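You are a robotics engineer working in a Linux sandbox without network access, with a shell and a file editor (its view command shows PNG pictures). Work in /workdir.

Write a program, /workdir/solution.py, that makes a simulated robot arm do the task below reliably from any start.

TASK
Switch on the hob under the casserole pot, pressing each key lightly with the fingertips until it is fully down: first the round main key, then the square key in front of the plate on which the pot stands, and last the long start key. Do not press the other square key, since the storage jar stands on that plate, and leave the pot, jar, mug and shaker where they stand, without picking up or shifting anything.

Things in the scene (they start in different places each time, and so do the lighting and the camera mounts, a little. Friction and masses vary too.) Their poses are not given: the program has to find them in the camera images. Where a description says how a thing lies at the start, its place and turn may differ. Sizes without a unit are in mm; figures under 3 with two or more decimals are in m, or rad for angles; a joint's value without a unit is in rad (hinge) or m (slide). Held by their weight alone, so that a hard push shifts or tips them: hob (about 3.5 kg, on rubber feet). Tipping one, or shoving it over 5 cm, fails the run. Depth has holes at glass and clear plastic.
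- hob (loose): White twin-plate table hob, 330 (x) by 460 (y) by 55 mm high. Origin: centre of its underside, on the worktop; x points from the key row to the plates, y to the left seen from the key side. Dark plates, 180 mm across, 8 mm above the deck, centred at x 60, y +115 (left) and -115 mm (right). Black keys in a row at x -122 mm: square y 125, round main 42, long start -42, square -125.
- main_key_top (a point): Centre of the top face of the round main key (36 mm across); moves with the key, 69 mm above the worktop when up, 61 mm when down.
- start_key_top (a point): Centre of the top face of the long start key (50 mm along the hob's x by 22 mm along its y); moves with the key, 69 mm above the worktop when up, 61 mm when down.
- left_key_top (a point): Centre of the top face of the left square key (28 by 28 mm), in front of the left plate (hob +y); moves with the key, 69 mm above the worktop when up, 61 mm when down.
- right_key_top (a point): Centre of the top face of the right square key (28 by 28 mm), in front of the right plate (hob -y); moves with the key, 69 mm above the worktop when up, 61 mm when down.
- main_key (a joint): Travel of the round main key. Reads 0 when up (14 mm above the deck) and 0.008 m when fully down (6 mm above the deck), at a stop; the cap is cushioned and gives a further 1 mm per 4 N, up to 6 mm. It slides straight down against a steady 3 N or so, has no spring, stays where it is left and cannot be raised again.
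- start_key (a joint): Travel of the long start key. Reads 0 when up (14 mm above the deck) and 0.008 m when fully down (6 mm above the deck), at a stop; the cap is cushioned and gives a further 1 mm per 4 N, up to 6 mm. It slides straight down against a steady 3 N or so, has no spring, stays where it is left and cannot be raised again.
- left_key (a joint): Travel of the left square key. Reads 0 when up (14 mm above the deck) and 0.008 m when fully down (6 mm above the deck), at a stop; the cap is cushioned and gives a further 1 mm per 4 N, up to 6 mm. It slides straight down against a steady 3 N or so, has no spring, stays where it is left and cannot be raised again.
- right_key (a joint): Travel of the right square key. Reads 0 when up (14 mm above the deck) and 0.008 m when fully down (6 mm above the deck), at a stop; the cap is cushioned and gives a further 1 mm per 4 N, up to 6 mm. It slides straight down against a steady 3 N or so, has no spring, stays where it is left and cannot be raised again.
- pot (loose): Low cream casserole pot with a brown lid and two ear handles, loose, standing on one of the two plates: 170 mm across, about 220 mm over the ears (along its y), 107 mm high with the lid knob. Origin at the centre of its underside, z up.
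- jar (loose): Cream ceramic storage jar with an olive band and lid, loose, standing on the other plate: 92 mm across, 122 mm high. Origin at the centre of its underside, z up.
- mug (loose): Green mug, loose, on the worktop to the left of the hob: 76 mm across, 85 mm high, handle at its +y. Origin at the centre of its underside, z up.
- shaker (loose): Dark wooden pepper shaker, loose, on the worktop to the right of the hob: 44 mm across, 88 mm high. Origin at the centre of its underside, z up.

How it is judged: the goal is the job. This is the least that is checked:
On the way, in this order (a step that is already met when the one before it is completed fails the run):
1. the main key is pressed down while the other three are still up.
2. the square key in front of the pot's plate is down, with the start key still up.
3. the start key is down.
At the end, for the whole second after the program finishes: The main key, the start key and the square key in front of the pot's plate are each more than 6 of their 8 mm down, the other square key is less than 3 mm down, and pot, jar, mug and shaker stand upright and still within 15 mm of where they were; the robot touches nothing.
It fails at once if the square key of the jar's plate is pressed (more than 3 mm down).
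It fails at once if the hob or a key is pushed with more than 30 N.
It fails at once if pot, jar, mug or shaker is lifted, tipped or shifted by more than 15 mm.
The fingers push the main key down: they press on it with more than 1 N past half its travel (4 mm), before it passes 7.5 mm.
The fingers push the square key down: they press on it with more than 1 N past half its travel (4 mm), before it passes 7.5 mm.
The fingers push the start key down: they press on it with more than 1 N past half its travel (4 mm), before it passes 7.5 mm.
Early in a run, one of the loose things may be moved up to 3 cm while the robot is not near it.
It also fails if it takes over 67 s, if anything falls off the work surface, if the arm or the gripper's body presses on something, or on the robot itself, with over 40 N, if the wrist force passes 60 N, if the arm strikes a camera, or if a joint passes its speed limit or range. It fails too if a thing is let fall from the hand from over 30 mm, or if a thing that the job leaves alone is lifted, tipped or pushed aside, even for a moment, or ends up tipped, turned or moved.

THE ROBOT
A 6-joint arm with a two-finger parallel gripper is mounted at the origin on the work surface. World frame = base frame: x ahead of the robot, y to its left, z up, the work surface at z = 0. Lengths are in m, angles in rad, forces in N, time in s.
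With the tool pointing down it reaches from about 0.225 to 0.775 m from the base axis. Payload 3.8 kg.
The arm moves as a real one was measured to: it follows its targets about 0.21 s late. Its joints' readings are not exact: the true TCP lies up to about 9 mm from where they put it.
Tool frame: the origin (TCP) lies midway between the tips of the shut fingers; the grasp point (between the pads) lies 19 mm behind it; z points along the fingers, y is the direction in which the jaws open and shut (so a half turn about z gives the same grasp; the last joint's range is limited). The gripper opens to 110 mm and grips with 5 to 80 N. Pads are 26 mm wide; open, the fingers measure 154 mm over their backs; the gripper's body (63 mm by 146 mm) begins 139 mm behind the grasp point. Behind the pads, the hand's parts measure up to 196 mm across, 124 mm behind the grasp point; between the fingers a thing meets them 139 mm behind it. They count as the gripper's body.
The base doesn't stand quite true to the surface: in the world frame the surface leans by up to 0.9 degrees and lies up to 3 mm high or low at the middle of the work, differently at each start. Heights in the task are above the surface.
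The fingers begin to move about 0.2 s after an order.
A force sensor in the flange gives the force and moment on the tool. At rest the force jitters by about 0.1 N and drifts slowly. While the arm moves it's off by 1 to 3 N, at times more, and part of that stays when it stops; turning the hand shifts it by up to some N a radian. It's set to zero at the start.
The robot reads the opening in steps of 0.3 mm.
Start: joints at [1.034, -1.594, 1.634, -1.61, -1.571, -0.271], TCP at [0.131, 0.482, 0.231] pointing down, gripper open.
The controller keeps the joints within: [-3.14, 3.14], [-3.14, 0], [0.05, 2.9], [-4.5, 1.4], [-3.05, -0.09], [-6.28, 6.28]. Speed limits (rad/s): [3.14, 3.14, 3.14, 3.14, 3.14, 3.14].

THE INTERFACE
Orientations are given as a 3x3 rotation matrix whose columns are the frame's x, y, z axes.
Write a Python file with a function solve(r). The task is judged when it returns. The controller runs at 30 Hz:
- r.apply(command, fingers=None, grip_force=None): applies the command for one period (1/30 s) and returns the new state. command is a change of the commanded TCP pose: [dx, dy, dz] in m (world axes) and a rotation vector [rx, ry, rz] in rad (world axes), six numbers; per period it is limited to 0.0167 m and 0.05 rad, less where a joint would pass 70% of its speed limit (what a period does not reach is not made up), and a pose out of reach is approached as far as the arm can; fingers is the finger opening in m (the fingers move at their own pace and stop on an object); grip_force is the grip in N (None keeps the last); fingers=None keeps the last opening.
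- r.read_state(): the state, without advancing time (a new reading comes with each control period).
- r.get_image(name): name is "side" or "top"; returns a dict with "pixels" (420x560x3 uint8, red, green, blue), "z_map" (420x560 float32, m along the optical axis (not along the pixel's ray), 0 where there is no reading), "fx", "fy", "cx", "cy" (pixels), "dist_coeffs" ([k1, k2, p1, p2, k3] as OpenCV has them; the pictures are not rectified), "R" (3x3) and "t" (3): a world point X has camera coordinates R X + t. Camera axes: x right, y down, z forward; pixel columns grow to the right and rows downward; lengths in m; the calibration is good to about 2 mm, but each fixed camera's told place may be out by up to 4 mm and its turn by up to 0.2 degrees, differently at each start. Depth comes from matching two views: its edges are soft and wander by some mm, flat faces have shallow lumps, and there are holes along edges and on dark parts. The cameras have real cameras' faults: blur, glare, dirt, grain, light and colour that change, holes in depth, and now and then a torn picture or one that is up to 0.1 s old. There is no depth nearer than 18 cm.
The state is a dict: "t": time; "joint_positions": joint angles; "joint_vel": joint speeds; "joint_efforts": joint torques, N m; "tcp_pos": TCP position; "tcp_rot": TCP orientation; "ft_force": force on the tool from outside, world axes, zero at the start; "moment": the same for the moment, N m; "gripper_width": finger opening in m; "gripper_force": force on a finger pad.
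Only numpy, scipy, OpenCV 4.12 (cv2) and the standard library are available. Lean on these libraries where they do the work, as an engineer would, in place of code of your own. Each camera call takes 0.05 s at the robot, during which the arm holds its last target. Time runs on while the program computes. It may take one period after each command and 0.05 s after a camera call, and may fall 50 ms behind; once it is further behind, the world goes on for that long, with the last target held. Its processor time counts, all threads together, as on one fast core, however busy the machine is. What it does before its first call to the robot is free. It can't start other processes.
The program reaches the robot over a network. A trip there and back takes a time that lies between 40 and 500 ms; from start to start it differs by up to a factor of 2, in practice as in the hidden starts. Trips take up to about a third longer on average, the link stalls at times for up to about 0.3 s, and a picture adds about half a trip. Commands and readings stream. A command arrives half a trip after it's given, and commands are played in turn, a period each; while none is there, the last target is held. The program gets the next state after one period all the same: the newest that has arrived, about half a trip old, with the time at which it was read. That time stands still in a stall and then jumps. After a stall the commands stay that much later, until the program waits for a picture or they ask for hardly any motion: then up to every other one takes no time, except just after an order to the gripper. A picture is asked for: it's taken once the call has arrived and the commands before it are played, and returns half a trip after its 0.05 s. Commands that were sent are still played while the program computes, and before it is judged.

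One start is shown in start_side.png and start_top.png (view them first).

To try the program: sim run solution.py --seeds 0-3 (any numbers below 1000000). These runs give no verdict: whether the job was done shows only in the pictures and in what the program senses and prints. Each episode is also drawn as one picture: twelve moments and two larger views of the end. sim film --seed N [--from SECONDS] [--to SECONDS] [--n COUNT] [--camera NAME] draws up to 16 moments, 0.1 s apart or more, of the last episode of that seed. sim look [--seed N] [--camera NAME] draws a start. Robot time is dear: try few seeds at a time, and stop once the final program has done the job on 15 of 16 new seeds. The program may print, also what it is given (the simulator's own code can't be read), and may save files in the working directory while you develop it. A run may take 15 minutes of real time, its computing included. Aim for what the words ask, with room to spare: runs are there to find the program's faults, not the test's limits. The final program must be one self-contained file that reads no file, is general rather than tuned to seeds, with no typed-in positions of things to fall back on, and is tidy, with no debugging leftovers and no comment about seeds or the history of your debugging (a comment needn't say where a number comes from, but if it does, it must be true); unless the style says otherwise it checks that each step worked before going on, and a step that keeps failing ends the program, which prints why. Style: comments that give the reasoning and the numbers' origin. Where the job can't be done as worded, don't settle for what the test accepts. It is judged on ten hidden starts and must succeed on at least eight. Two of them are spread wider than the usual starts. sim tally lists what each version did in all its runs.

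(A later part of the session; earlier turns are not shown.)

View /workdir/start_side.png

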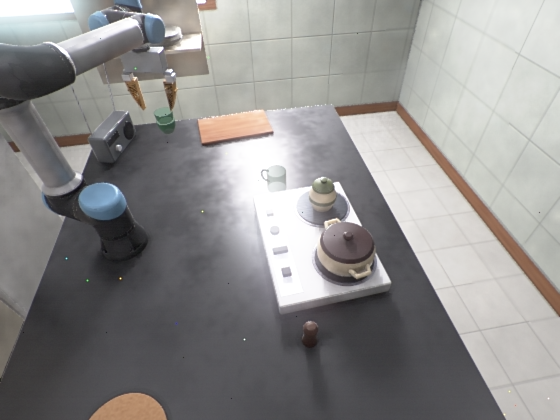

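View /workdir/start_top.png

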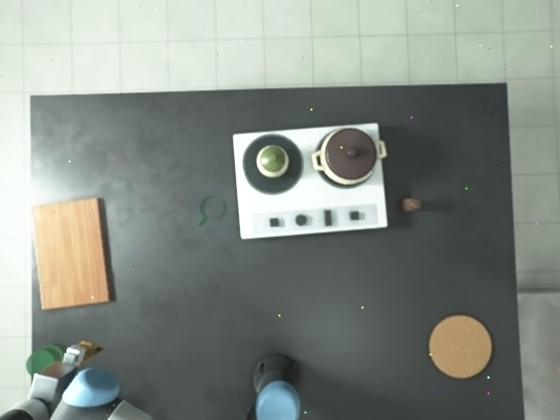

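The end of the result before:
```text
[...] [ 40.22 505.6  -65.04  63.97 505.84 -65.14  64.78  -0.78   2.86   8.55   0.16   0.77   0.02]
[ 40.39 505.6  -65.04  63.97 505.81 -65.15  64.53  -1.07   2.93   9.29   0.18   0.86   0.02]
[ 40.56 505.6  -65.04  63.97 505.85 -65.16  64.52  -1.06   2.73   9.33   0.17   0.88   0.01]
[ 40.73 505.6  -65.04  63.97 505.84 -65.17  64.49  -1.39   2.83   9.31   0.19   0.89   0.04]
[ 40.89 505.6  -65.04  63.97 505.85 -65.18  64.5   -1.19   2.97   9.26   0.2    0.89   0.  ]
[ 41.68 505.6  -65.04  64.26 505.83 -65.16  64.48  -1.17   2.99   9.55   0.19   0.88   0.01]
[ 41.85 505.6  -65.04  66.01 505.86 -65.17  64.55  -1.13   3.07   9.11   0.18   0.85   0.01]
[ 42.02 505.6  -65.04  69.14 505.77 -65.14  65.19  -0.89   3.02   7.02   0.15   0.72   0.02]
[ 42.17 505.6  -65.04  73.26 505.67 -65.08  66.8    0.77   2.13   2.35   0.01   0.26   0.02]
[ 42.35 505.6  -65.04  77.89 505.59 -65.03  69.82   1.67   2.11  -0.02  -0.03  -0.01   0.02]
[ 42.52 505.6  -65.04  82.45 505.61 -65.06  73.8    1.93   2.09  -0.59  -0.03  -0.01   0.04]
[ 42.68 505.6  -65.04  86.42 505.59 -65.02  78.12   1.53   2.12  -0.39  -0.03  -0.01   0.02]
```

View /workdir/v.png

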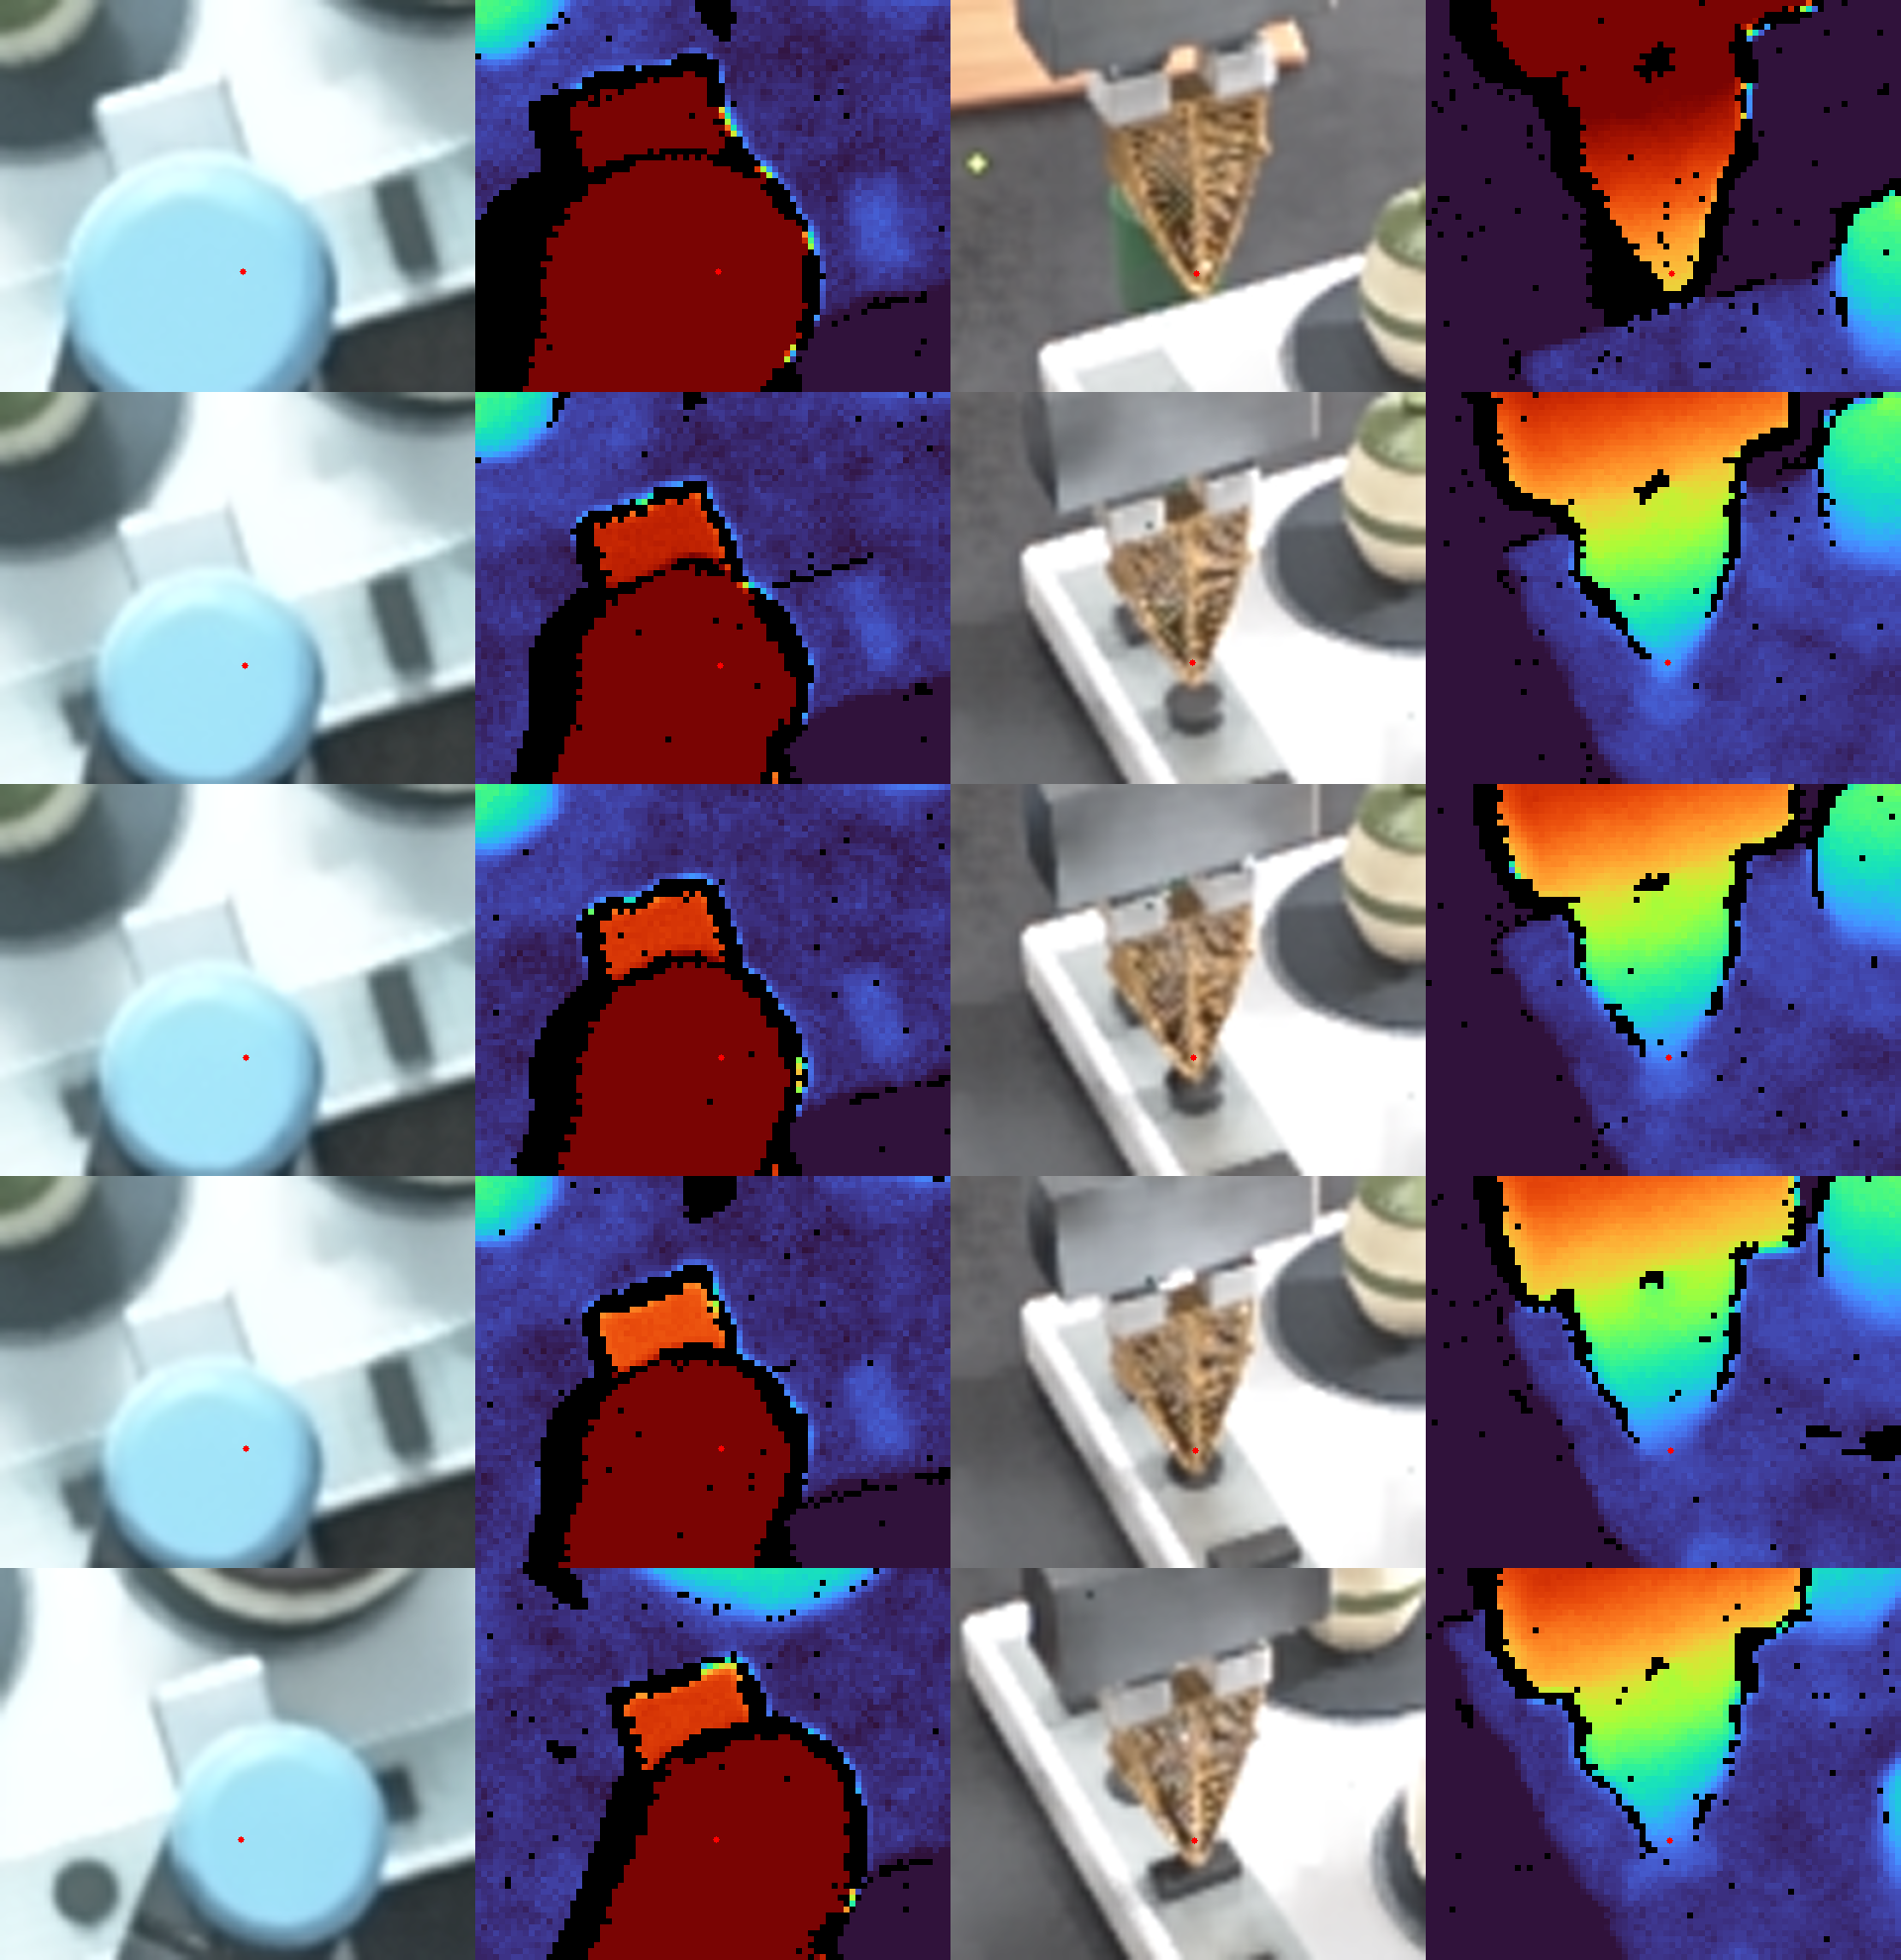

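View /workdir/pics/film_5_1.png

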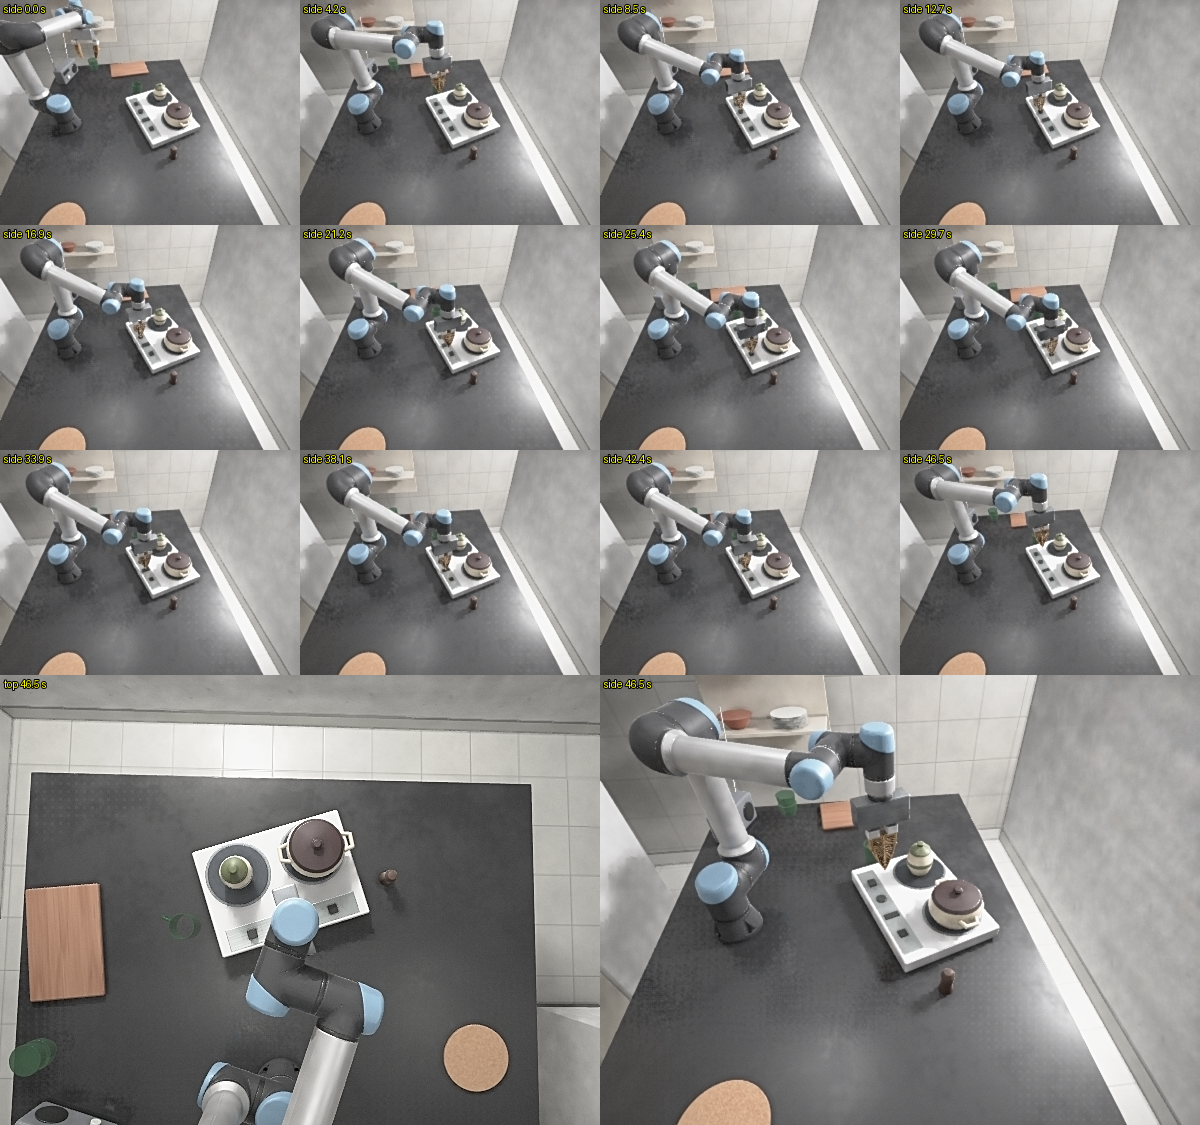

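```bash
cd /workdir; cat > solution.py <<'E'
"""Switch on the hob under the pot: main key, the pot's square key, start key.

The top camera finds the hob by its outline, and the keys follow from the hob's
dimensions (the small keys themselves wash out in glare). Camera and arm can
disagree by more than a key's travel, so heights are found by touch: each press
is led by the wrist force and checked against what a key should feel like.

Units are m, rad, N and s. Sizes of things are from the task description.
"""
from dataclasses import dataclass

import cv2
import numpy as np
from scipy.optimize import least_squares
from scipy.spatial.transform import Rotation

RATE = 30
UP = np.array([0.0, 0.0, 1.0])

# The hob, in its own frame.
HOB_HALF = np.array([0.165, 0.230])
DECK_HEIGHT = 0.055
PLATES = {"left": (0.060, 0.115), "right": (0.060, -0.115)}
KEYS = {"left": (-0.122, 0.125), "main": (-0.122, 0.042),
        "start": (-0.122, -0.042), "right": (-0.122, -0.125)}
KEY_HEIGHT = 0.069
KEY_TRAVEL = 0.008
CAP_STIFFNESS = 4000.0

# Tips this far apart cover more of a key than shut ones, which leaves more room
# for aiming error, and the smallest key (28 mm that way) cannot slip between.
FINGER_GAP = 0.008
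TRAVEL_HEIGHT = 0.23      # 45 mm above the tallest thing, the jar on its plate
# Clearance above a key. The first has to cover the arm's 9 mm, the camera's
# 4 + 2 mm and the depth error; once a key has been touched, these are known.
FIRST_CLEARANCE = 0.025
CLEARANCE = 0.010

PRESS_SPEED = 0.006
AIM_FORCE = 10.0          # what the descent steers for: a third of the 30 N limit
DOWN_FORCE = 7.5          # key's 3 N + sensor error of 3 N + margin: it is on its stop
SIDE_FORCE = 8.0          # a push on an edge; far less than slides 3.5 kg on rubber
# Where to aim (hob x, y): the centre, and after a miss half a key to each side.
AIMS = [(0, 0), (0, 0.012), (0, -0.012), (0.014, 0), (-0.014, 0)]


class Failure(Exception):
    """A step did not work; the message says why."""


# ---------------------------------------------------------------- perception

class View:
    """A picture, with each pixel's world point and height above the worktop."""

    def __init__(self, image):
        self.image = image
        self.matrix = np.array([[image["fx"], 0, image["cx"]],
                                [0, image["fy"], image["cy"]], [0, 0, 1]])
        self.distortion = np.asarray(image["dist_coeffs"], float)
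        depth = np.where(image["z_map"] > 0, image["z_map"], np.nan)
        rows, cols = depth.shape
        pixels = np.dstack(np.meshgrid(np.arange(cols), np.arange(rows))).astype(np.float32)
        rays = cv2.undistortPoints(pixels.reshape(-1, 1, 2), self.matrix, self.distortion)
        rays = np.dstack([rays.reshape(rows, cols, 2), np.ones_like(depth)])
        self.points = (rays * depth[..., None] - image["t"]) @ image["R"]
        self.plane = self._fit_worktop()
        self.height = self.points[..., 2] - self.points[..., :2] @ self.plane[:2] - self.plane[2]
        self.grey = cv2.cvtColor(image["pixels"], cv2.COLOR_RGB2GRAY)

    def _fit_worktop(self):
        """Return a, b, c of z = ax + by + c. It leans 0.9 degrees at most, so lies near z = 0."""
        points = self.points[np.abs(self.points[..., 2]) < 0.03][::10]
        if len(points) < 500:
            raise Failure("the worktop is not visible")
        design = np.c_[points[:, :2], np.ones(len(points))]
        return least_squares(lambda p: design @ p - points[:, 2], np.zeros(3),
                             jac=lambda p: design, loss="cauchy", f_scale=0.003).x

    def sample(self, layer, points):
        """Read an image-sized layer where a 2D array of world points appears."""
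        pixels = cv2.projectPoints(points.reshape(-1, 3), cv2.Rodrigues(self.image["R"])[0],
                                   self.image["t"], self.matrix, self.distortion)[0]
        pixels = pixels.reshape(*points.shape[:2], 2).astype(np.float32)
        return cv2.remap(layer.astype(np.float32), pixels, None, cv2.INTER_LINEAR,
                         borderValue=np.nan)


@dataclass
class Hob:
    centre: np.ndarray
    yaw: float
    plane: np.ndarray

    @property
    def axes(self):
        return Rotation.from_euler("z", self.yaw).as_matrix()

    def to_world(self, local, height):
        xy = self.centre + np.asarray(local) @ self.axes[:2, :2].T
        z = xy @ self.plane[:2] + self.plane[2] + height
        return np.concatenate([xy, z[..., None]], axis=-1)

    def to_local(self, points):
        return (points[..., :2] - self.centre) @ self.axes[:2, :2]

    def key_top(self, name, aim=(0, 0)):
        return self.to_world(np.add(KEYS[name], aim), KEY_HEIGHT)


def search_hob(view):
    """Rough pose: the hob-sized rectangle that holds most deck and least worktop.

    Holes in the depth and whatever is taller (arm, pot, jar) count for nothing,
    so a partly hidden hob is still found.
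    """
    cell, half = 0.005, 0.8       # the grid spans the arm's reach
    deck = np.abs(view.height - DECK_HEIGHT) < 0.02
    known = deck | (view.height < 0.02)
    if deck.sum() < 1000:
        raise Failure("nothing of the hob's height is visible")
    middle = np.median(view.points[deck][:, :2], axis=0)
    xy = view.points[known][:, :2] - middle
    edges = np.arange(-half, half + cell / 2, cell)
    votes = np.histogram2d(xy[:, 0], xy[:, 1], [edges, edges],
                           weights=np.where(deck[known], 1.0, -1.0))[0]
    votes = np.sign(votes).astype(np.float32)

    reach = int(np.linalg.norm(HOB_HALF) / cell) + 1
    offsets = np.moveaxis(np.mgrid[-reach:reach + 1, -reach:reach + 1], 0, -1) * cell
    best_score, best = -np.inf, None
    for yaw in np.radians(np.arange(-90, 90, 2)):
        local = Hob(np.zeros(2), yaw, view.plane).to_local(offsets)
        footprint = np.all(np.abs(local) < HOB_HALF, axis=-1).astype(np.float32)
        _, score, _, (j, i) = cv2.minMaxLoc(cv2.matchTemplate(votes, footprint, cv2.TM_CCORR))
        if score > best_score:
            centre = middle - half + (np.array([i, j]) + reach + 0.5) * cell
            best_score, best = score, Hob(centre, yaw, view.plane)
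    return best


def fit_outline(view, hob):
    """Refine the pose on the white deck's edge, which is sharper in colour than in depth."""
    spots, normals = [], []
    for normal in np.array([[1, 0], [-1, 0], [0, 1], [0, -1]]):
        along = np.abs(normal[::-1])
        length = HOB_HALF @ along - 0.02       # keep off the corners
        for s in np.arange(-length, length, 0.01):
            spots.append(normal * HOB_HALF + s * along)
            normals.append(normal)
    spots, normals = np.array(spots), np.array(normals)

    # Read a short profile across the edge at each spot; use those not hidden by taller things.
    steps = np.arange(-0.02, 0.0205, 0.001)
    profiles = hob.to_world(spots[:, None] + steps[:, None] * normals[:, None], DECK_HEIGHT)
    grey = view.sample(view.grey, profiles)
    hidden = (view.sample(view.height > DECK_HEIGHT + 0.025, profiles) > 0).any(axis=1)
    drop = np.nan_to_num(grey[:, :-6] - grey[:, 6:])      # over 6 mm, about two pixels
    usable = ~hidden & (drop.max(axis=1) > 20)            # well above the grain
    edge = profiles[np.arange(len(spots)), drop.argmax(axis=1) + 3][usable]
    spots, normals = spots[usable], normals[usable]
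    if len(spots) < 40:
        raise Failure("too little of the hob's edge is visible")

    def misfit(p):
        # p[3] takes up the blur and bloom that make the deck look larger all round.
        return np.sum((Hob(p[:2], p[2], view.plane).to_local(edge) - spots) * normals, axis=1) - p[3]

    fit = least_squares(misfit, [*hob.centre, hob.yaw, 0], loss="cauchy", f_scale=0.002)
    on_edge = np.abs(fit.fun) < 0.003
    per_side = np.unique(normals[on_edge], axis=0, return_counts=True)[1]
    if on_edge.mean() < 0.7 or (per_side >= 5).sum() < 3 or abs(fit.x[3]) > 0.006:
        raise Failure("the outline seen does not fit the hob")
    return Hob(fit.x[:2], fit.x[2], view.plane)


def on_plates(view):
    """Mask of pot and jar: above the keys and plates, no higher than the jar's 185 mm."""
    return (view.height > 0.09) & (view.height < 0.20)


def survey(view):
    """From a clear view, return the hob and the side ("left" or "right") of the pot."""
    hob = fit_outline(view, search_hob(view))

    # The outline is the same after a half turn; pot and jar mark the plates' end.
    local = hob.to_local(view.points[on_plates(view)])
    local = local[np.all(np.abs(local) < HOB_HALF, axis=1)]
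    if len(local) < 200:
        raise Failure("nothing stands on the hob")
    if np.median(local[:, 0]) < 0:
        hob.yaw += np.pi

    # Of a 170 mm disc on its plate the pot covers nearly all, the 92 mm jar about 0.3.
    local = hob.to_local(view.points)
    cover = {}
    for side, plate in PLATES.items():
        disc = np.linalg.norm(local - plate, axis=-1) < 0.085
        cover[side] = (on_plates(view) & disc).sum() / max(disc.sum(), 1)
    jar, pot = sorted(cover, key=cover.get)
    if not (cover[jar] < 0.55 and cover[pot] > cover[jar] + 0.2):
        raise Failure(f"cannot tell the pot from the jar (plate cover {cover})")
    return hob, pot


def relocate(view, hob):
    """Find the hob again with the arm over it, keeping the known end for the keys."""
    found = fit_outline(view, search_hob(view))
    if np.cos(found.yaw - hob.yaw) < 0:
        found.yaw += np.pi
    # Heights learnt by touch refer to the first plane, and the worktop does not move.
    found.plane = hob.plane
    return found


def look_until_agreed(r, read, agree, last=None):
    """Read pictures until two results agree, so that one torn picture cannot mislead."""
    reason = "successive pictures disagree"
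    for _ in range(8):
        try:
            result = read(View(r.get_image("top")))
        except Failure as failure:
            reason = str(failure)
            continue
        if last is not None and agree(result, last):
            return result
        last = result
    raise Failure(f"no reliable view of the hob: {reason}")


def same_place(a, b):
    """True if two poses put every key within 3 mm (about a pixel) of each other."""
    return all(np.linalg.norm((a.key_top(k) - b.key_top(k))[:2]) < 0.003 for k in KEYS)


# -------------------------------------------------------------------- motion

class Arm:
    """Keeps the commanded pose, since commands are increments and readings come late."""

    def __init__(self, r):
        self.r = r
        self.state = r.read_state()
        self.position = np.array(self.state["tcp_pos"])
        self.rotation = Rotation.from_matrix(self.state["tcp_rot"])

    def step(self, shift=(0, 0, 0), turn=(0, 0, 0)):
        self.state = self.r.apply(np.r_[shift, turn], fingers=FINGER_GAP)
        self.position = self.position + shift
        self.rotation = Rotation.from_rotvec(turn) * self.rotation

    def move(self, goal, rotation=None, speed=0.1):
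        """Straight move with a soft start and end; it peaks at 1.6 times the mean speed."""
        shift = goal - self.position
        turn = np.zeros(3) if rotation is None else (rotation * self.rotation.inv()).as_rotvec()
        # A mean of 0.6 rad/s stays below the controller's 1.5, so no increment is clipped.
        duration = max(np.linalg.norm(shift) / speed, np.linalg.norm(turn) / 0.6, 0.5)
        progress = (1 - np.cos(np.linspace(0, np.pi, int(duration * RATE) + 1))) / 2
        for share in np.diff(progress):
            self.step(shift * share, turn * share)

    def rise(self, z):
        self.move(np.r_[self.position[:2], max(z, self.position[2])])

    def settle(self):
        """Wait until the readings show the arm at its target; lag and link take up to 1.2 s."""
        for _ in range(3 * RATE):
            self.step()
            if np.linalg.norm(self.state["tcp_pos"] - self.position) < 0.0007:
                return
        raise Failure("the arm did not reach its target")

    def resting_force(self):
        """The sensor's present zero, which shifts with every move."""
        readings = []
        for _ in range(10):
            self.step()
            readings.append(self.state["ft_force"])
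        return np.median(readings, axis=0)


def hand_rotation(hob):
    """Fingers down, jaws along the hob's x, the pads' width across the narrow start key."""
    x, y, z = hob.axes.T
    return Rotation.from_matrix(np.c_[-y, -x, -z])


# ------------------------------------------------------------------ pressing

def push_down(arm, floor):
    """Descend until DOWN_FORCE is felt; return rows of (z, force), or None if it never is.

    The target leads the last *reported* height by no more than would load the
    cap to AIM_FORCE (2.5 mm at most). However late the readings come, the push
    therefore stays light: a slow link only slows the descent.
    """
    zero = arm.resting_force()
    forces, trace = [], []
    waited = 0
    while waited < 2 * RATE:
        z = arm.state["tcp_pos"][2]
        forces.append(arm.state["ft_force"] - zero)
        force = np.median(forces[-5:], axis=0)
        trace.append((z, forces[-1][2]))
        if np.linalg.norm(force[:2]) > SIDE_FORCE:
            return None
        if force[2] > DOWN_FORCE:
            return np.array(trace)
        lead = (AIM_FORCE - max(force[2], 0)) / CAP_STIFFNESS
        descent = np.clip(arm.position[2] - max(z - lead, floor), 0, PRESS_SPEED / RATE)
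        waited = 0 if descent > 1e-5 else waited + 1
        arm.step(-descent * UP)
    return None


def felt_stroke(trace, top):
    """True if the key's sliding resistance began at `top`; the bare deck has no such stretch."""
    z, force = trace.T
    air = force[(z > top + 0.001) & (z < top + 0.006)]
    sliding = force[(z < top - 0.001) & (z > top - 0.005)]
    return len(air) > 0 and len(sliding) > 0 and np.median(sliding) - np.median(air) > 1.0


def press_key(r, arm, hob, name, z_error):
    """Press one key fully down and lift off; return the hob's pose and the height error.

    z_error is the key tops' height by touch less that by camera; None until felt.
    """
    known = z_error is not None
    lift = (z_error + CLEARANCE if known else FIRST_CLEARANCE) * UP
    for aim in AIMS:
        arm.move(hob.key_top(name, aim) + lift, hand_rotation(hob))
        # The hob may have been moved since the last picture.
        before = hob
        hob = look_until_agreed(r, lambda view: relocate(view, before), same_place, before)
        if not same_place(hob, before):
            arm.move(hob.key_top(name, aim) + lift, hand_rotation(hob))
        arm.settle()

        # With the height known, a miss ends at the deck's level, not pressing on it.
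        seen_top = hob.key_top(name, aim)[2]
        floor = seen_top - (KEY_HEIGHT - DECK_HEIGHT) + (z_error if known else -FIRST_CLEARANCE)
        hover = arm.position[2]
        trace = push_down(arm, floor)
        arm.rise(hover)
        if trace is not None:
            top = trace[-1, 0] + DOWN_FORCE / CAP_STIFFNESS + KEY_TRAVEL
            error = top - seen_top
            # A stop level with the last key's also counts (the deck would read 4 mm or
            # more lower): an earlier try may have used up part of the stroke.
            if felt_stroke(trace, top) or (known and abs(error - z_error) < 0.002):
                print(f"{name} key is down")
                return hob, error
        print(f"{name} key: no key stroke felt at offset {aim}")
    raise Failure(f"could not press the {name} key")


def switch_on(r, arm):
    hob, pot_side = look_until_agreed(r, survey, lambda a, b: a[1] == b[1] and same_place(a[0], b[0]))
    print(f"the pot stands on the {pot_side} plate")

    arm.rise(TRAVEL_HEIGHT)
    arm.move(hob.to_world(KEYS["main"], TRAVEL_HEIGHT), hand_rotation(hob), speed=0.2)
    arm.settle()
    if abs(arm.state["gripper_width"] - FINGER_GAP) > 0.004:
        raise Failure("the fingers did not close")

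    z_error = None
    for name in ("main", pot_side, "start"):
        hob, z_error = press_key(r, arm, hob, name, z_error)


def solve(r):
    arm = Arm(r)
    try:
        switch_on(r, arm)
        print("the hob is switched on")
    except Failure as failure:
        print(f"stopped: {failure}")
    # Either way, end clear of everything. Sent commands are played before the run ends.
    arm.rise(TRAVEL_HEIGHT)
E
cat > off.py <<'E'
import pickle,glob,numpy as np,time,solution as S
for f in sorted(glob.glob('data/g*.pkl')):
    for n,im in pickle.load(open(f,'rb'))[1]:
        if n=='top':
            t=time.process_time(); v=S.View(im); c=S.search_hob(v); h,p=S.survey(v); print(f,c.centre.round(4),np.degrees(c.yaw).round(1),h.centre.round(4),np.degrees(h.yaw).round(2),p,h.key_top('main').round(4),round(time.process_time()-t,2))
for tag,n,im,s in pickle.load(open('data/e_1736.pkl','rb'))[1]:
    if n=='top':
        h=S.relocate(S.View(im),h); print(tag,h.centre.round(4),np.degrees(h.yaw).round(2))
E
python3 off.py
cat > exp2.py <<'E'
import sys,pickle,numpy as np
sys.path.insert(0,'/workdir')
import solution as S
from scipy.spatial.transform import Rotation as R
def solve(r):
    a=S.Arm(r); out=[]
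    a.move(np.array([.4,.1,.4]),speed=.25)
    a.move(np.array([.42,-.42,.45]),R.from_matrix(np.array([[-1,0,0],[0,1,0],[0,0,-1.]])),speed=.25); a.settle()
    out.append((r.get_image('side'),r.read_state()))
    a.move(a.position,R.from_matrix(np.array([[0,-1,0],[-1,0,0],[0,0,-1.]]))); a.settle(); a.resting_force()
    out.append((r.get_image('side'),r.read_state()))
    pickle.dump(out,open('/workdir/data/tip.pkl','wb'))
E
sim run exp2.py --seeds 2
python3 - <<'E'
import pickle,cv2,numpy as np,sys
sys.path.insert(0,'/workdir')
row=[]
for im,s in pickle.load(open('/workdir/data/tip.pkl','rb')):
    c=im['R']@s['tcp_pos']+im['t']; u=c[0]/c[2]*im['fx']+im['cx']; v=c[1]/c[2]*im['fy']+im['cy']; print(c[2]/im['fx']*1000,'mm/px',s['gripper_width'])
    x,y=int(u)-50,int(v)-75
    row.append(cv2.resize(im['pixels'][y:y+100,x:x+100,::-1],None,fx=8,fy=8,interpolation=cv2.INTER_CUBIC))
cv2.imwrite('/workdir/v.png',np.hstack(row))
E
```

View /workdir/v.png

```text
data/g0_866.pkl [0.5939 0.0603] -16.0 [0.5938 0.0629] -16.45 right [0.4887 0.1377 0.067 ] 0.65
data/g0_866.pkl [0.594  0.0609] -16.0 [0.5937 0.0627] -16.46 right [0.4886 0.1376 0.067 ] 0.61
data/g1_869.pkl [0.6084 0.0129] 18.0 [0.6073 0.0133] 17.94 right [0.4783 0.0157 0.0655] 0.61
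data/g1_869.pkl [0.6075 0.0135] 18.0 [0.6073 0.0132] 18.0 right [0.4783 0.0154 0.0656] 0.6
data/g2_868.pkl [ 0.5878 -0.1561] 4.0 [ 0.5865 -0.1517] 3.29 right [ 0.4623 -0.1168  0.0704] 0.61
data/g2_868.pkl [ 0.5889 -0.1576] 2.0 [ 0.5864 -0.1518] 3.24 right [ 0.4622 -0.1167  0.0704] 0.61
data/g3_867.pkl [0.6717 0.0442] -20.0 [0.6691 0.0478] -19.54 right [0.5682 0.1282 0.0739] 0.6
data/g3_867.pkl [0.6715 0.0462] -20.0 [0.6691 0.0478] -19.54 right [0.5682 0.1282 0.074 ] 0.61
start [0.6073 0.0133] 17.94
high [0.6076 0.0133] 17.95
hover [0.6078 0.0134] 17.93
low0.042 [0.6078 0.0131] 17.98
down0.042 [0.6075 0.0134] 17.91
low-0.125 [0.6076 0.0133] 18.1
down-0.125 [0.6074 0.0131] 18.03
low-0.042 [0.6075 0.0134] 17.98
down-0.042 [0.6076 0.0131] 17.99
seed 2: ran (9.35 s)
  peaks (forces smoothed over 0.04 s; joint_speed as a share of its limit): {'wrist_N': 0.92, 'joint_speed': 0.31}
seed 2 drawn, picture: /workdir/pics/film_6_2.png
1 run
1.758821370780025 mm/px 0.007952
1.758569804320884 mm/px 0.007952
```

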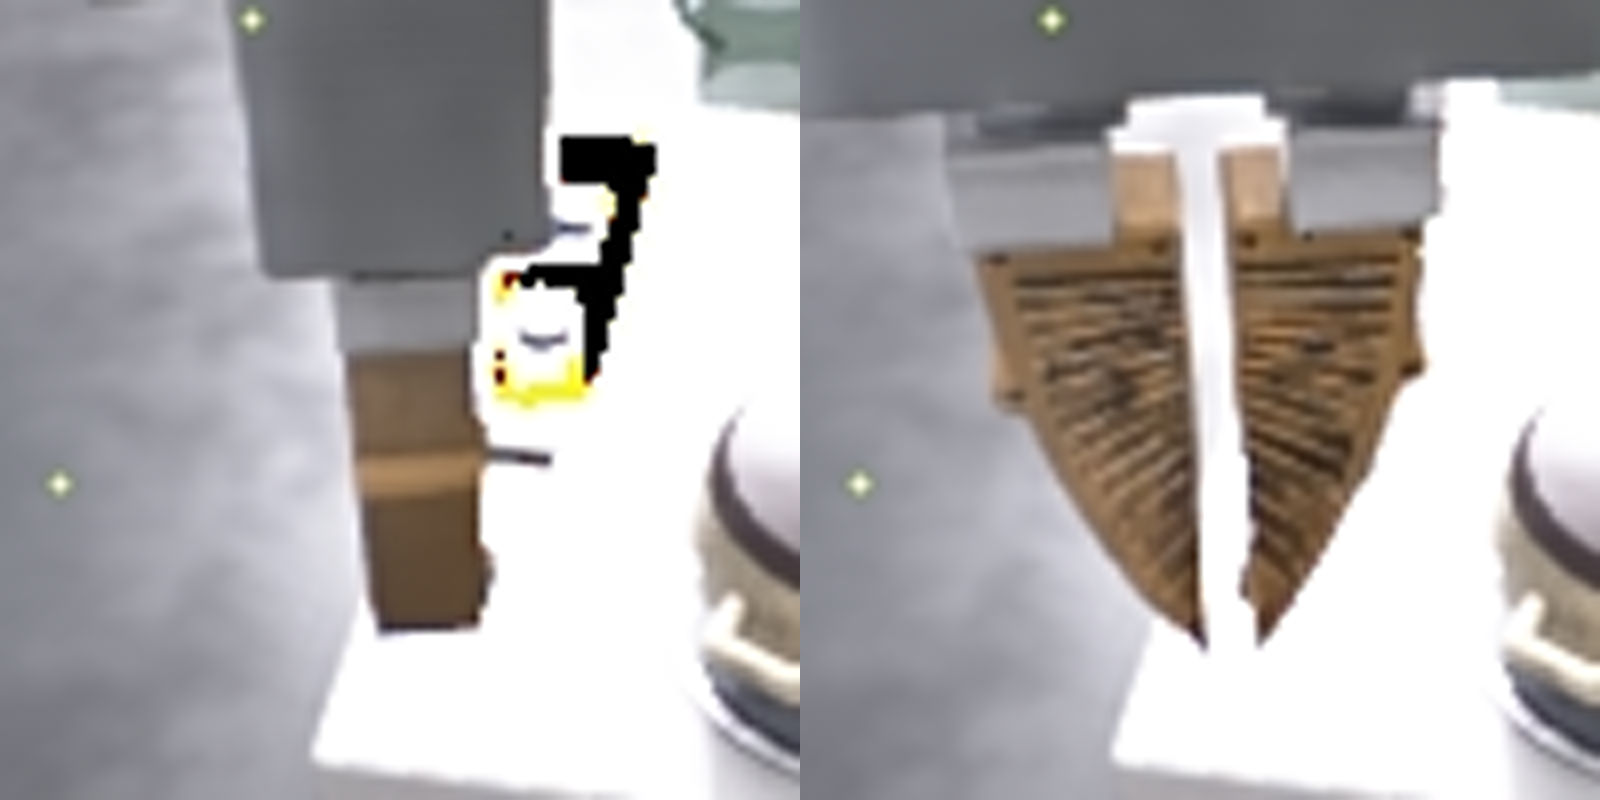

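```bash
cd /workdir; sed -i 's/^AIMS = .*/AIMS = [(0, 0), (0.014, 0), (-0.014, 0), (0, 0.014), (0, -0.014)]/' solution.py
cat > wrap.py <<'E'
import sys,pickle,os,numpy as np
sys.path.insert(0,'/workdir')
import solution as S
def solve(r):
    rec=[]; tops=[]
    pd=S.push_down; fs=S.felt_stroke; pk=S.press_key; lu=S.look_until_agreed
    def push(arm,floor):
        t0=arm.state['t']; z0=arm.position[2]; tr=pd(arm,floor)
        print('  t %.1f-%.1f'%(t0,arm.state['t']),'hover %.1f floor %.1f end %.1f'%(z0*1e3,floor*1e3,arm.state['tcp_pos'][2]*1e3),'F',arm.state['ft_force'].round(1))
        rec.append((tr,r.get_image('side'),arm.state)); return tr
    def felt(tr,top):
        z,f=tr.T; print('  top %.1f'%(top*1e3),[round(float(np.median(f[abs(z-top-d*1e-3)<5e-4])),1) if (abs(z-top-d*1e-3)<5e-4).any() else None for d in range(7,-11,-1)]); return fs(tr,top)
    def press(*a):
        h,e=pk(*a); print('  hob',h.centre.round(4),np.degrees(h.yaw).round(1),'zerr %.1f'%(e*1e3)); return h,e
    def look(r,read,agree,last=None):
        def rd(v):
            tops.append(v.image)
            try: return read(v)
            except S.Failure as e: print('  LOOK',e); raise
        n=len(tops); x=lu(r,rd,agree,last); print('  pics',len(tops)-n,(x[0].centre.round(4) if isinstance(x,tuple) else '')); return x
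    S.push_down,S.felt_stroke,S.press_key,S.look_until_agreed=push,felt,press,look
    S.solve(r)
    f='/workdir/data/w_%d.pkl'%os.getpid(); print(f); pickle.dump((rec,tops),open(f,'wb'))
E
cat > v3.py <<'E'
import pickle,sys,cv2,numpy as np
rows=[]
for f in sys.argv[1:]:
    rec,tops=pickle.load(open(f,'rb')); row=[cv2.resize(tops[0]['pixels'][...,::-1],(480,360))]
    for tr,im,s in rec[:3]:
        c=im['R']@s['tcp_pos']+im['t']; x=int(c[0]/c[2]*im['fx']+im['cx'])-20; y=int(c[1]/c[2]*im['fy']+im['cy'])-22
        row.append(cv2.resize(im['pixels'][y:y+40,x:x+40,::-1],(360,360),interpolation=cv2.INTER_CUBIC))
    row+=[np.zeros((360,360,3),np.uint8)]*(4-len(row)); rows.append(np.hstack(row))
cv2.imwrite('v.png',np.vstack(rows))
E
sim run wrap.py --seeds 3-7 | tee o.txt; python3 v3.py $(grep -o '/workdir/data/w_.*pkl' o.txt)
```

View /workdir/v.png

```text
seed 3: ran (33.62 s, 0.71 s of it while the program computed)
  peaks (forces smoothed over 0.04 s; joint_speed as a share of its limit): {'wrist_N': 8.55, 'joint_speed': 0.34}
  printed:
      pics 2 [ 0.5865 -0.1518]
    the pot stands on the right plate
      pics 1 
      t 7.0-14.6 hover 95.3 floor 31.3 end 60.1 F [-1.7  1.5  7.9]
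      top 70.0 [0.1, -0.2, -0.1, -0.1, -0.1, -0.3, -0.1, 2.3, 2.5, 2.4, 2.4, 2.3, 2.4, 2.2, 2.5, 2.5, 5.2, 7.4]
    main key is down
      hob [ 0.5866 -0.1517] 3.2 zerr -0.4
      pics 1 
      t 17.7-22.7 hover 79.9 floor 55.9 end 60.5 F [-1.3  1.5  7.4]
      top 70.3 [0.0, 0.3, 0.2, 0.5, 0.3, 0.5, 0.6, 2.6, 2.9, 2.8, 2.9, 2.9, 2.9, 3.0, 3.1, 3.0, 5.1, 7.3]
    right key is down
      hob [ 0.5865 -0.1518] 3.2 zerr 0.1
      pics 1 
      t 24.9-29.9 hover 80.4 floor 56.4 end 60.4 F [-0.9  1.3  7. ]
      top 70.3 [0.2, 0.4, 0.4, 0.5, 0.4, 0.5, 0.5, 1.8, 2.7, 2.8, 2.8, 2.9, 3.0, 3.0, 3.0, 3.0, 5.2, 7.4]
    start key is down
      hob [ 0.5865 -0.1518] 3.3 zerr -0.0
    the hob is switched on
    /workdir/data/w_4415.pkl
seed 4: ran (29.02 s, 0.76 s of it while the program computed)
  peaks (forces smoothed over 0.04 s; joint_speed as a share of its limit): {'wrist_N': 8.37, 'joint_speed': 0.21}
  printed:
      pics 2 [0.702  0.0028]
    the pot stands on the right plate
      pics 1 
      t 6.5-11.4 hover 90.0 floor 26.0 end 67.7 F [-2.4  0.6  8.5]
      top 77.6 [-0.6, -0.6, -0.6, -0.6, -0.4, -0.5, -0.2, 2.0, 2.6, 2.6, 2.3, 2.3, 2.3, 2.3, 2.4, 2.2, 5.0, 7.3]
    main key is down
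      hob [0.702  0.0026] -17.0 zerr 12.6
      pics 1 
      t 14.2-18.9 hover 88.3 floor 64.3 end 68.2 F [-2.1  0.6  8.1]
      top 78.1 [0.4, 0.2, 0.6, 0.4, 0.5, 0.2, 0.5, 2.4, 2.8, 2.9, 3.0, 2.9, 2.9, 2.9, 2.9, 2.8, 5.3, 7.3]
    right key is down
      hob [0.7021 0.0026] -16.9 zerr 12.3
      pics 1 
      t 20.9-25.5 hover 87.7 floor 63.7 end 67.8 F [-2.2  0.4  7.9]
      top 77.7 [0.6, 0.4, 0.3, 0.4, 0.4, 0.3, 0.2, 2.7, 3.0, 2.8, 2.9, 2.9, 2.9, 2.8, 2.8, 3.0, 5.3, 7.3]
    start key is down
      hob [0.7023 0.0027] -16.9 zerr 12.4
    the hob is switched on
    /workdir/data/w_4417.pkl
seed 5: ran (31.06 s, 0.72 s of it while the program computed)
  peaks (forces smoothed over 0.04 s; joint_speed as a share of its limit): {'wrist_N': 8.35, 'joint_speed': 0.24}
  printed:
      pics 2 [ 0.674  -0.0097]
    the pot stands on the left plate
      pics 1 
      t 6.4-13.4 hover 99.7 floor 35.7 end 65.2 F [-2.1  0.1  8. ]
      top 75.1 [0.2, 0.2, -0.0, -0.0, 0.0, 0.1, 0.3, 2.4, 2.5, 2.5, 2.6, 2.6, 2.6, 2.5, 2.5, 2.8, 5.3, 7.3]
    main key is down
      hob [ 0.6743 -0.0096] -8.7 zerr 0.4
      pics 1 
      t 15.4-20.0 hover 86.1 floor 62.1 end 66.7 F [-1.9 -0.4  7.6]
      top 76.6 [0.1, 0.5, 0.7, 0.8, 0.7, 0.8, 0.3, 1.6, 2.5, 2.7, 2.8, 2.9, 3.0, 3.0, 3.1, 3.2, 5.2, 7.2]
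    left key is down
      hob [ 0.6745 -0.0092] -8.8 zerr 0.9
      pics 1 
      t 22.7-27.5 hover 84.5 floor 60.5 end 64.0 F [-1.9  0.6  7.9]
      top 73.9 [0.2, 0.2, 0.3, 0.2, 0.1, 0.3, 0.2, 2.0, 2.8, 2.8, 3.0, 3.0, 3.0, 2.9, 3.0, 3.1, 5.5, 7.5]
    start key is down
      hob [ 0.6743 -0.0097] -8.7 zerr 0.3
    the hob is switched on
    /workdir/data/w_4414.pkl
seed 6: ran (30.44 s, 0.68 s of it while the program computed)
  peaks (forces smoothed over 0.04 s; joint_speed as a share of its limit): {'wrist_N': 8.84, 'joint_speed': 0.28}
  printed:
      pics 2 [ 0.6306 -0.076 ]
    the pot stands on the left plate
      pics 1 
      t 6.6-12.4 hover 94.3 floor 30.3 end 67.4 F [-3.6  0.6  8.5]
      top 77.3 [0.5, 0.5, 0.2, -0.1, 0.3, 0.3, 0.2, 2.5, 2.9, 2.9, 3.1, 3.0, 2.9, 3.0, 2.9, 3.1, 6.4, 8.1]
    main key is down
      hob [ 0.6302 -0.0758] -4.9 zerr 8.0
      pics 1 
      t 14.4-19.4 hover 87.3 floor 63.3 end 67.6 F [-3.   0.7  8.5]
      top 77.5 [0.3, 0.0, 0.1, 0.2, 0.1, 0.2, 0.2, 2.3, 2.7, 2.5, 2.3, 2.4, 2.5, 2.6, 2.7, 2.8, 5.4, 7.5]
    left key is down
      hob [ 0.6302 -0.0758] -4.9 zerr 8.2
      pics 1 
      t 22.3-26.9 hover 87.5 floor 63.5 end 67.4 F [-2.8  1.2  7.9]
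      top 77.2 [0.3, 0.4, 0.4, 0.1, 0.2, 0.2, 0.2, 2.2, 2.8, 2.9, 3.2, 3.2, 3.0, 2.9, 2.8, 2.7, 5.3, 7.6]
    start key is down
      hob [ 0.63   -0.0758] -4.9 zerr 7.9
    the hob is switched on
    /workdir/data/w_4416.pkl
seed 7: ran (29.04 s, 0.71 s of it while the program computed)
  peaks (forces smoothed over 0.04 s; joint_speed as a share of its limit): {'wrist_N': 9.09, 'joint_speed': 0.23}
  printed:
      pics 2 [0.5957 0.1237]
    the pot stands on the right plate
      pics 1 
      t 5.7-11.9 hover 98.0 floor 34.0 end 68.1 F [-1.1 -0.1  8.1]
      top 78.0 [-0.1, 0.1, -0.1, -0.2, -0.3, -0.4, 0.1, 2.3, 2.7, 2.6, 2.2, 2.3, 2.5, 2.5, 2.4, 2.5, 4.0, 7.3]
    main key is down
      hob [0.5956 0.1235] -10.9 zerr 5.0
      pics 1 
      t 14.7-19.3 hover 85.9 floor 61.9 end 65.4 F [-1.8  0.7  7.7]
      top 75.3 [0.7, 0.8, 0.3, 0.6, 0.5, 0.3, 0.5, 2.3, 3.0, 3.0, 3.0, 3.1, 3.2, 3.2, 3.1, 3.3, 5.7, 7.3]
    right key is down
      hob [0.5956 0.1236] -10.9 zerr 4.4
      pics 1 
      t 21.2-25.5 hover 86.4 floor 62.4 end 66.8 F [-1.7  0.7  8.4]
      top 76.6 [0.1, 0.3, 0.3, 0.3, 0.3, 0.4, 0.1, 1.6, 2.3, 2.1, 2.2, 2.5, 2.4, 2.5, 2.8, 2.9, 4.9, 7.4]
    start key is down
      hob [0.5956 0.1235] -10.9 zerr 4.7
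    the hob is switched on
    /workdir/data/w_6036.pkl
seed 3 drawn, picture: /workdir/pics/film_11_3.png
seed 4 drawn, picture: /workdir/pics/film_11_4.png
seed 5 drawn, picture: /workdir/pics/film_11_5.png
seed 6 drawn, picture: /workdir/pics/film_11_6.png
seed 7 drawn, picture: /workdir/pics/film_11_7.png
5 run
```

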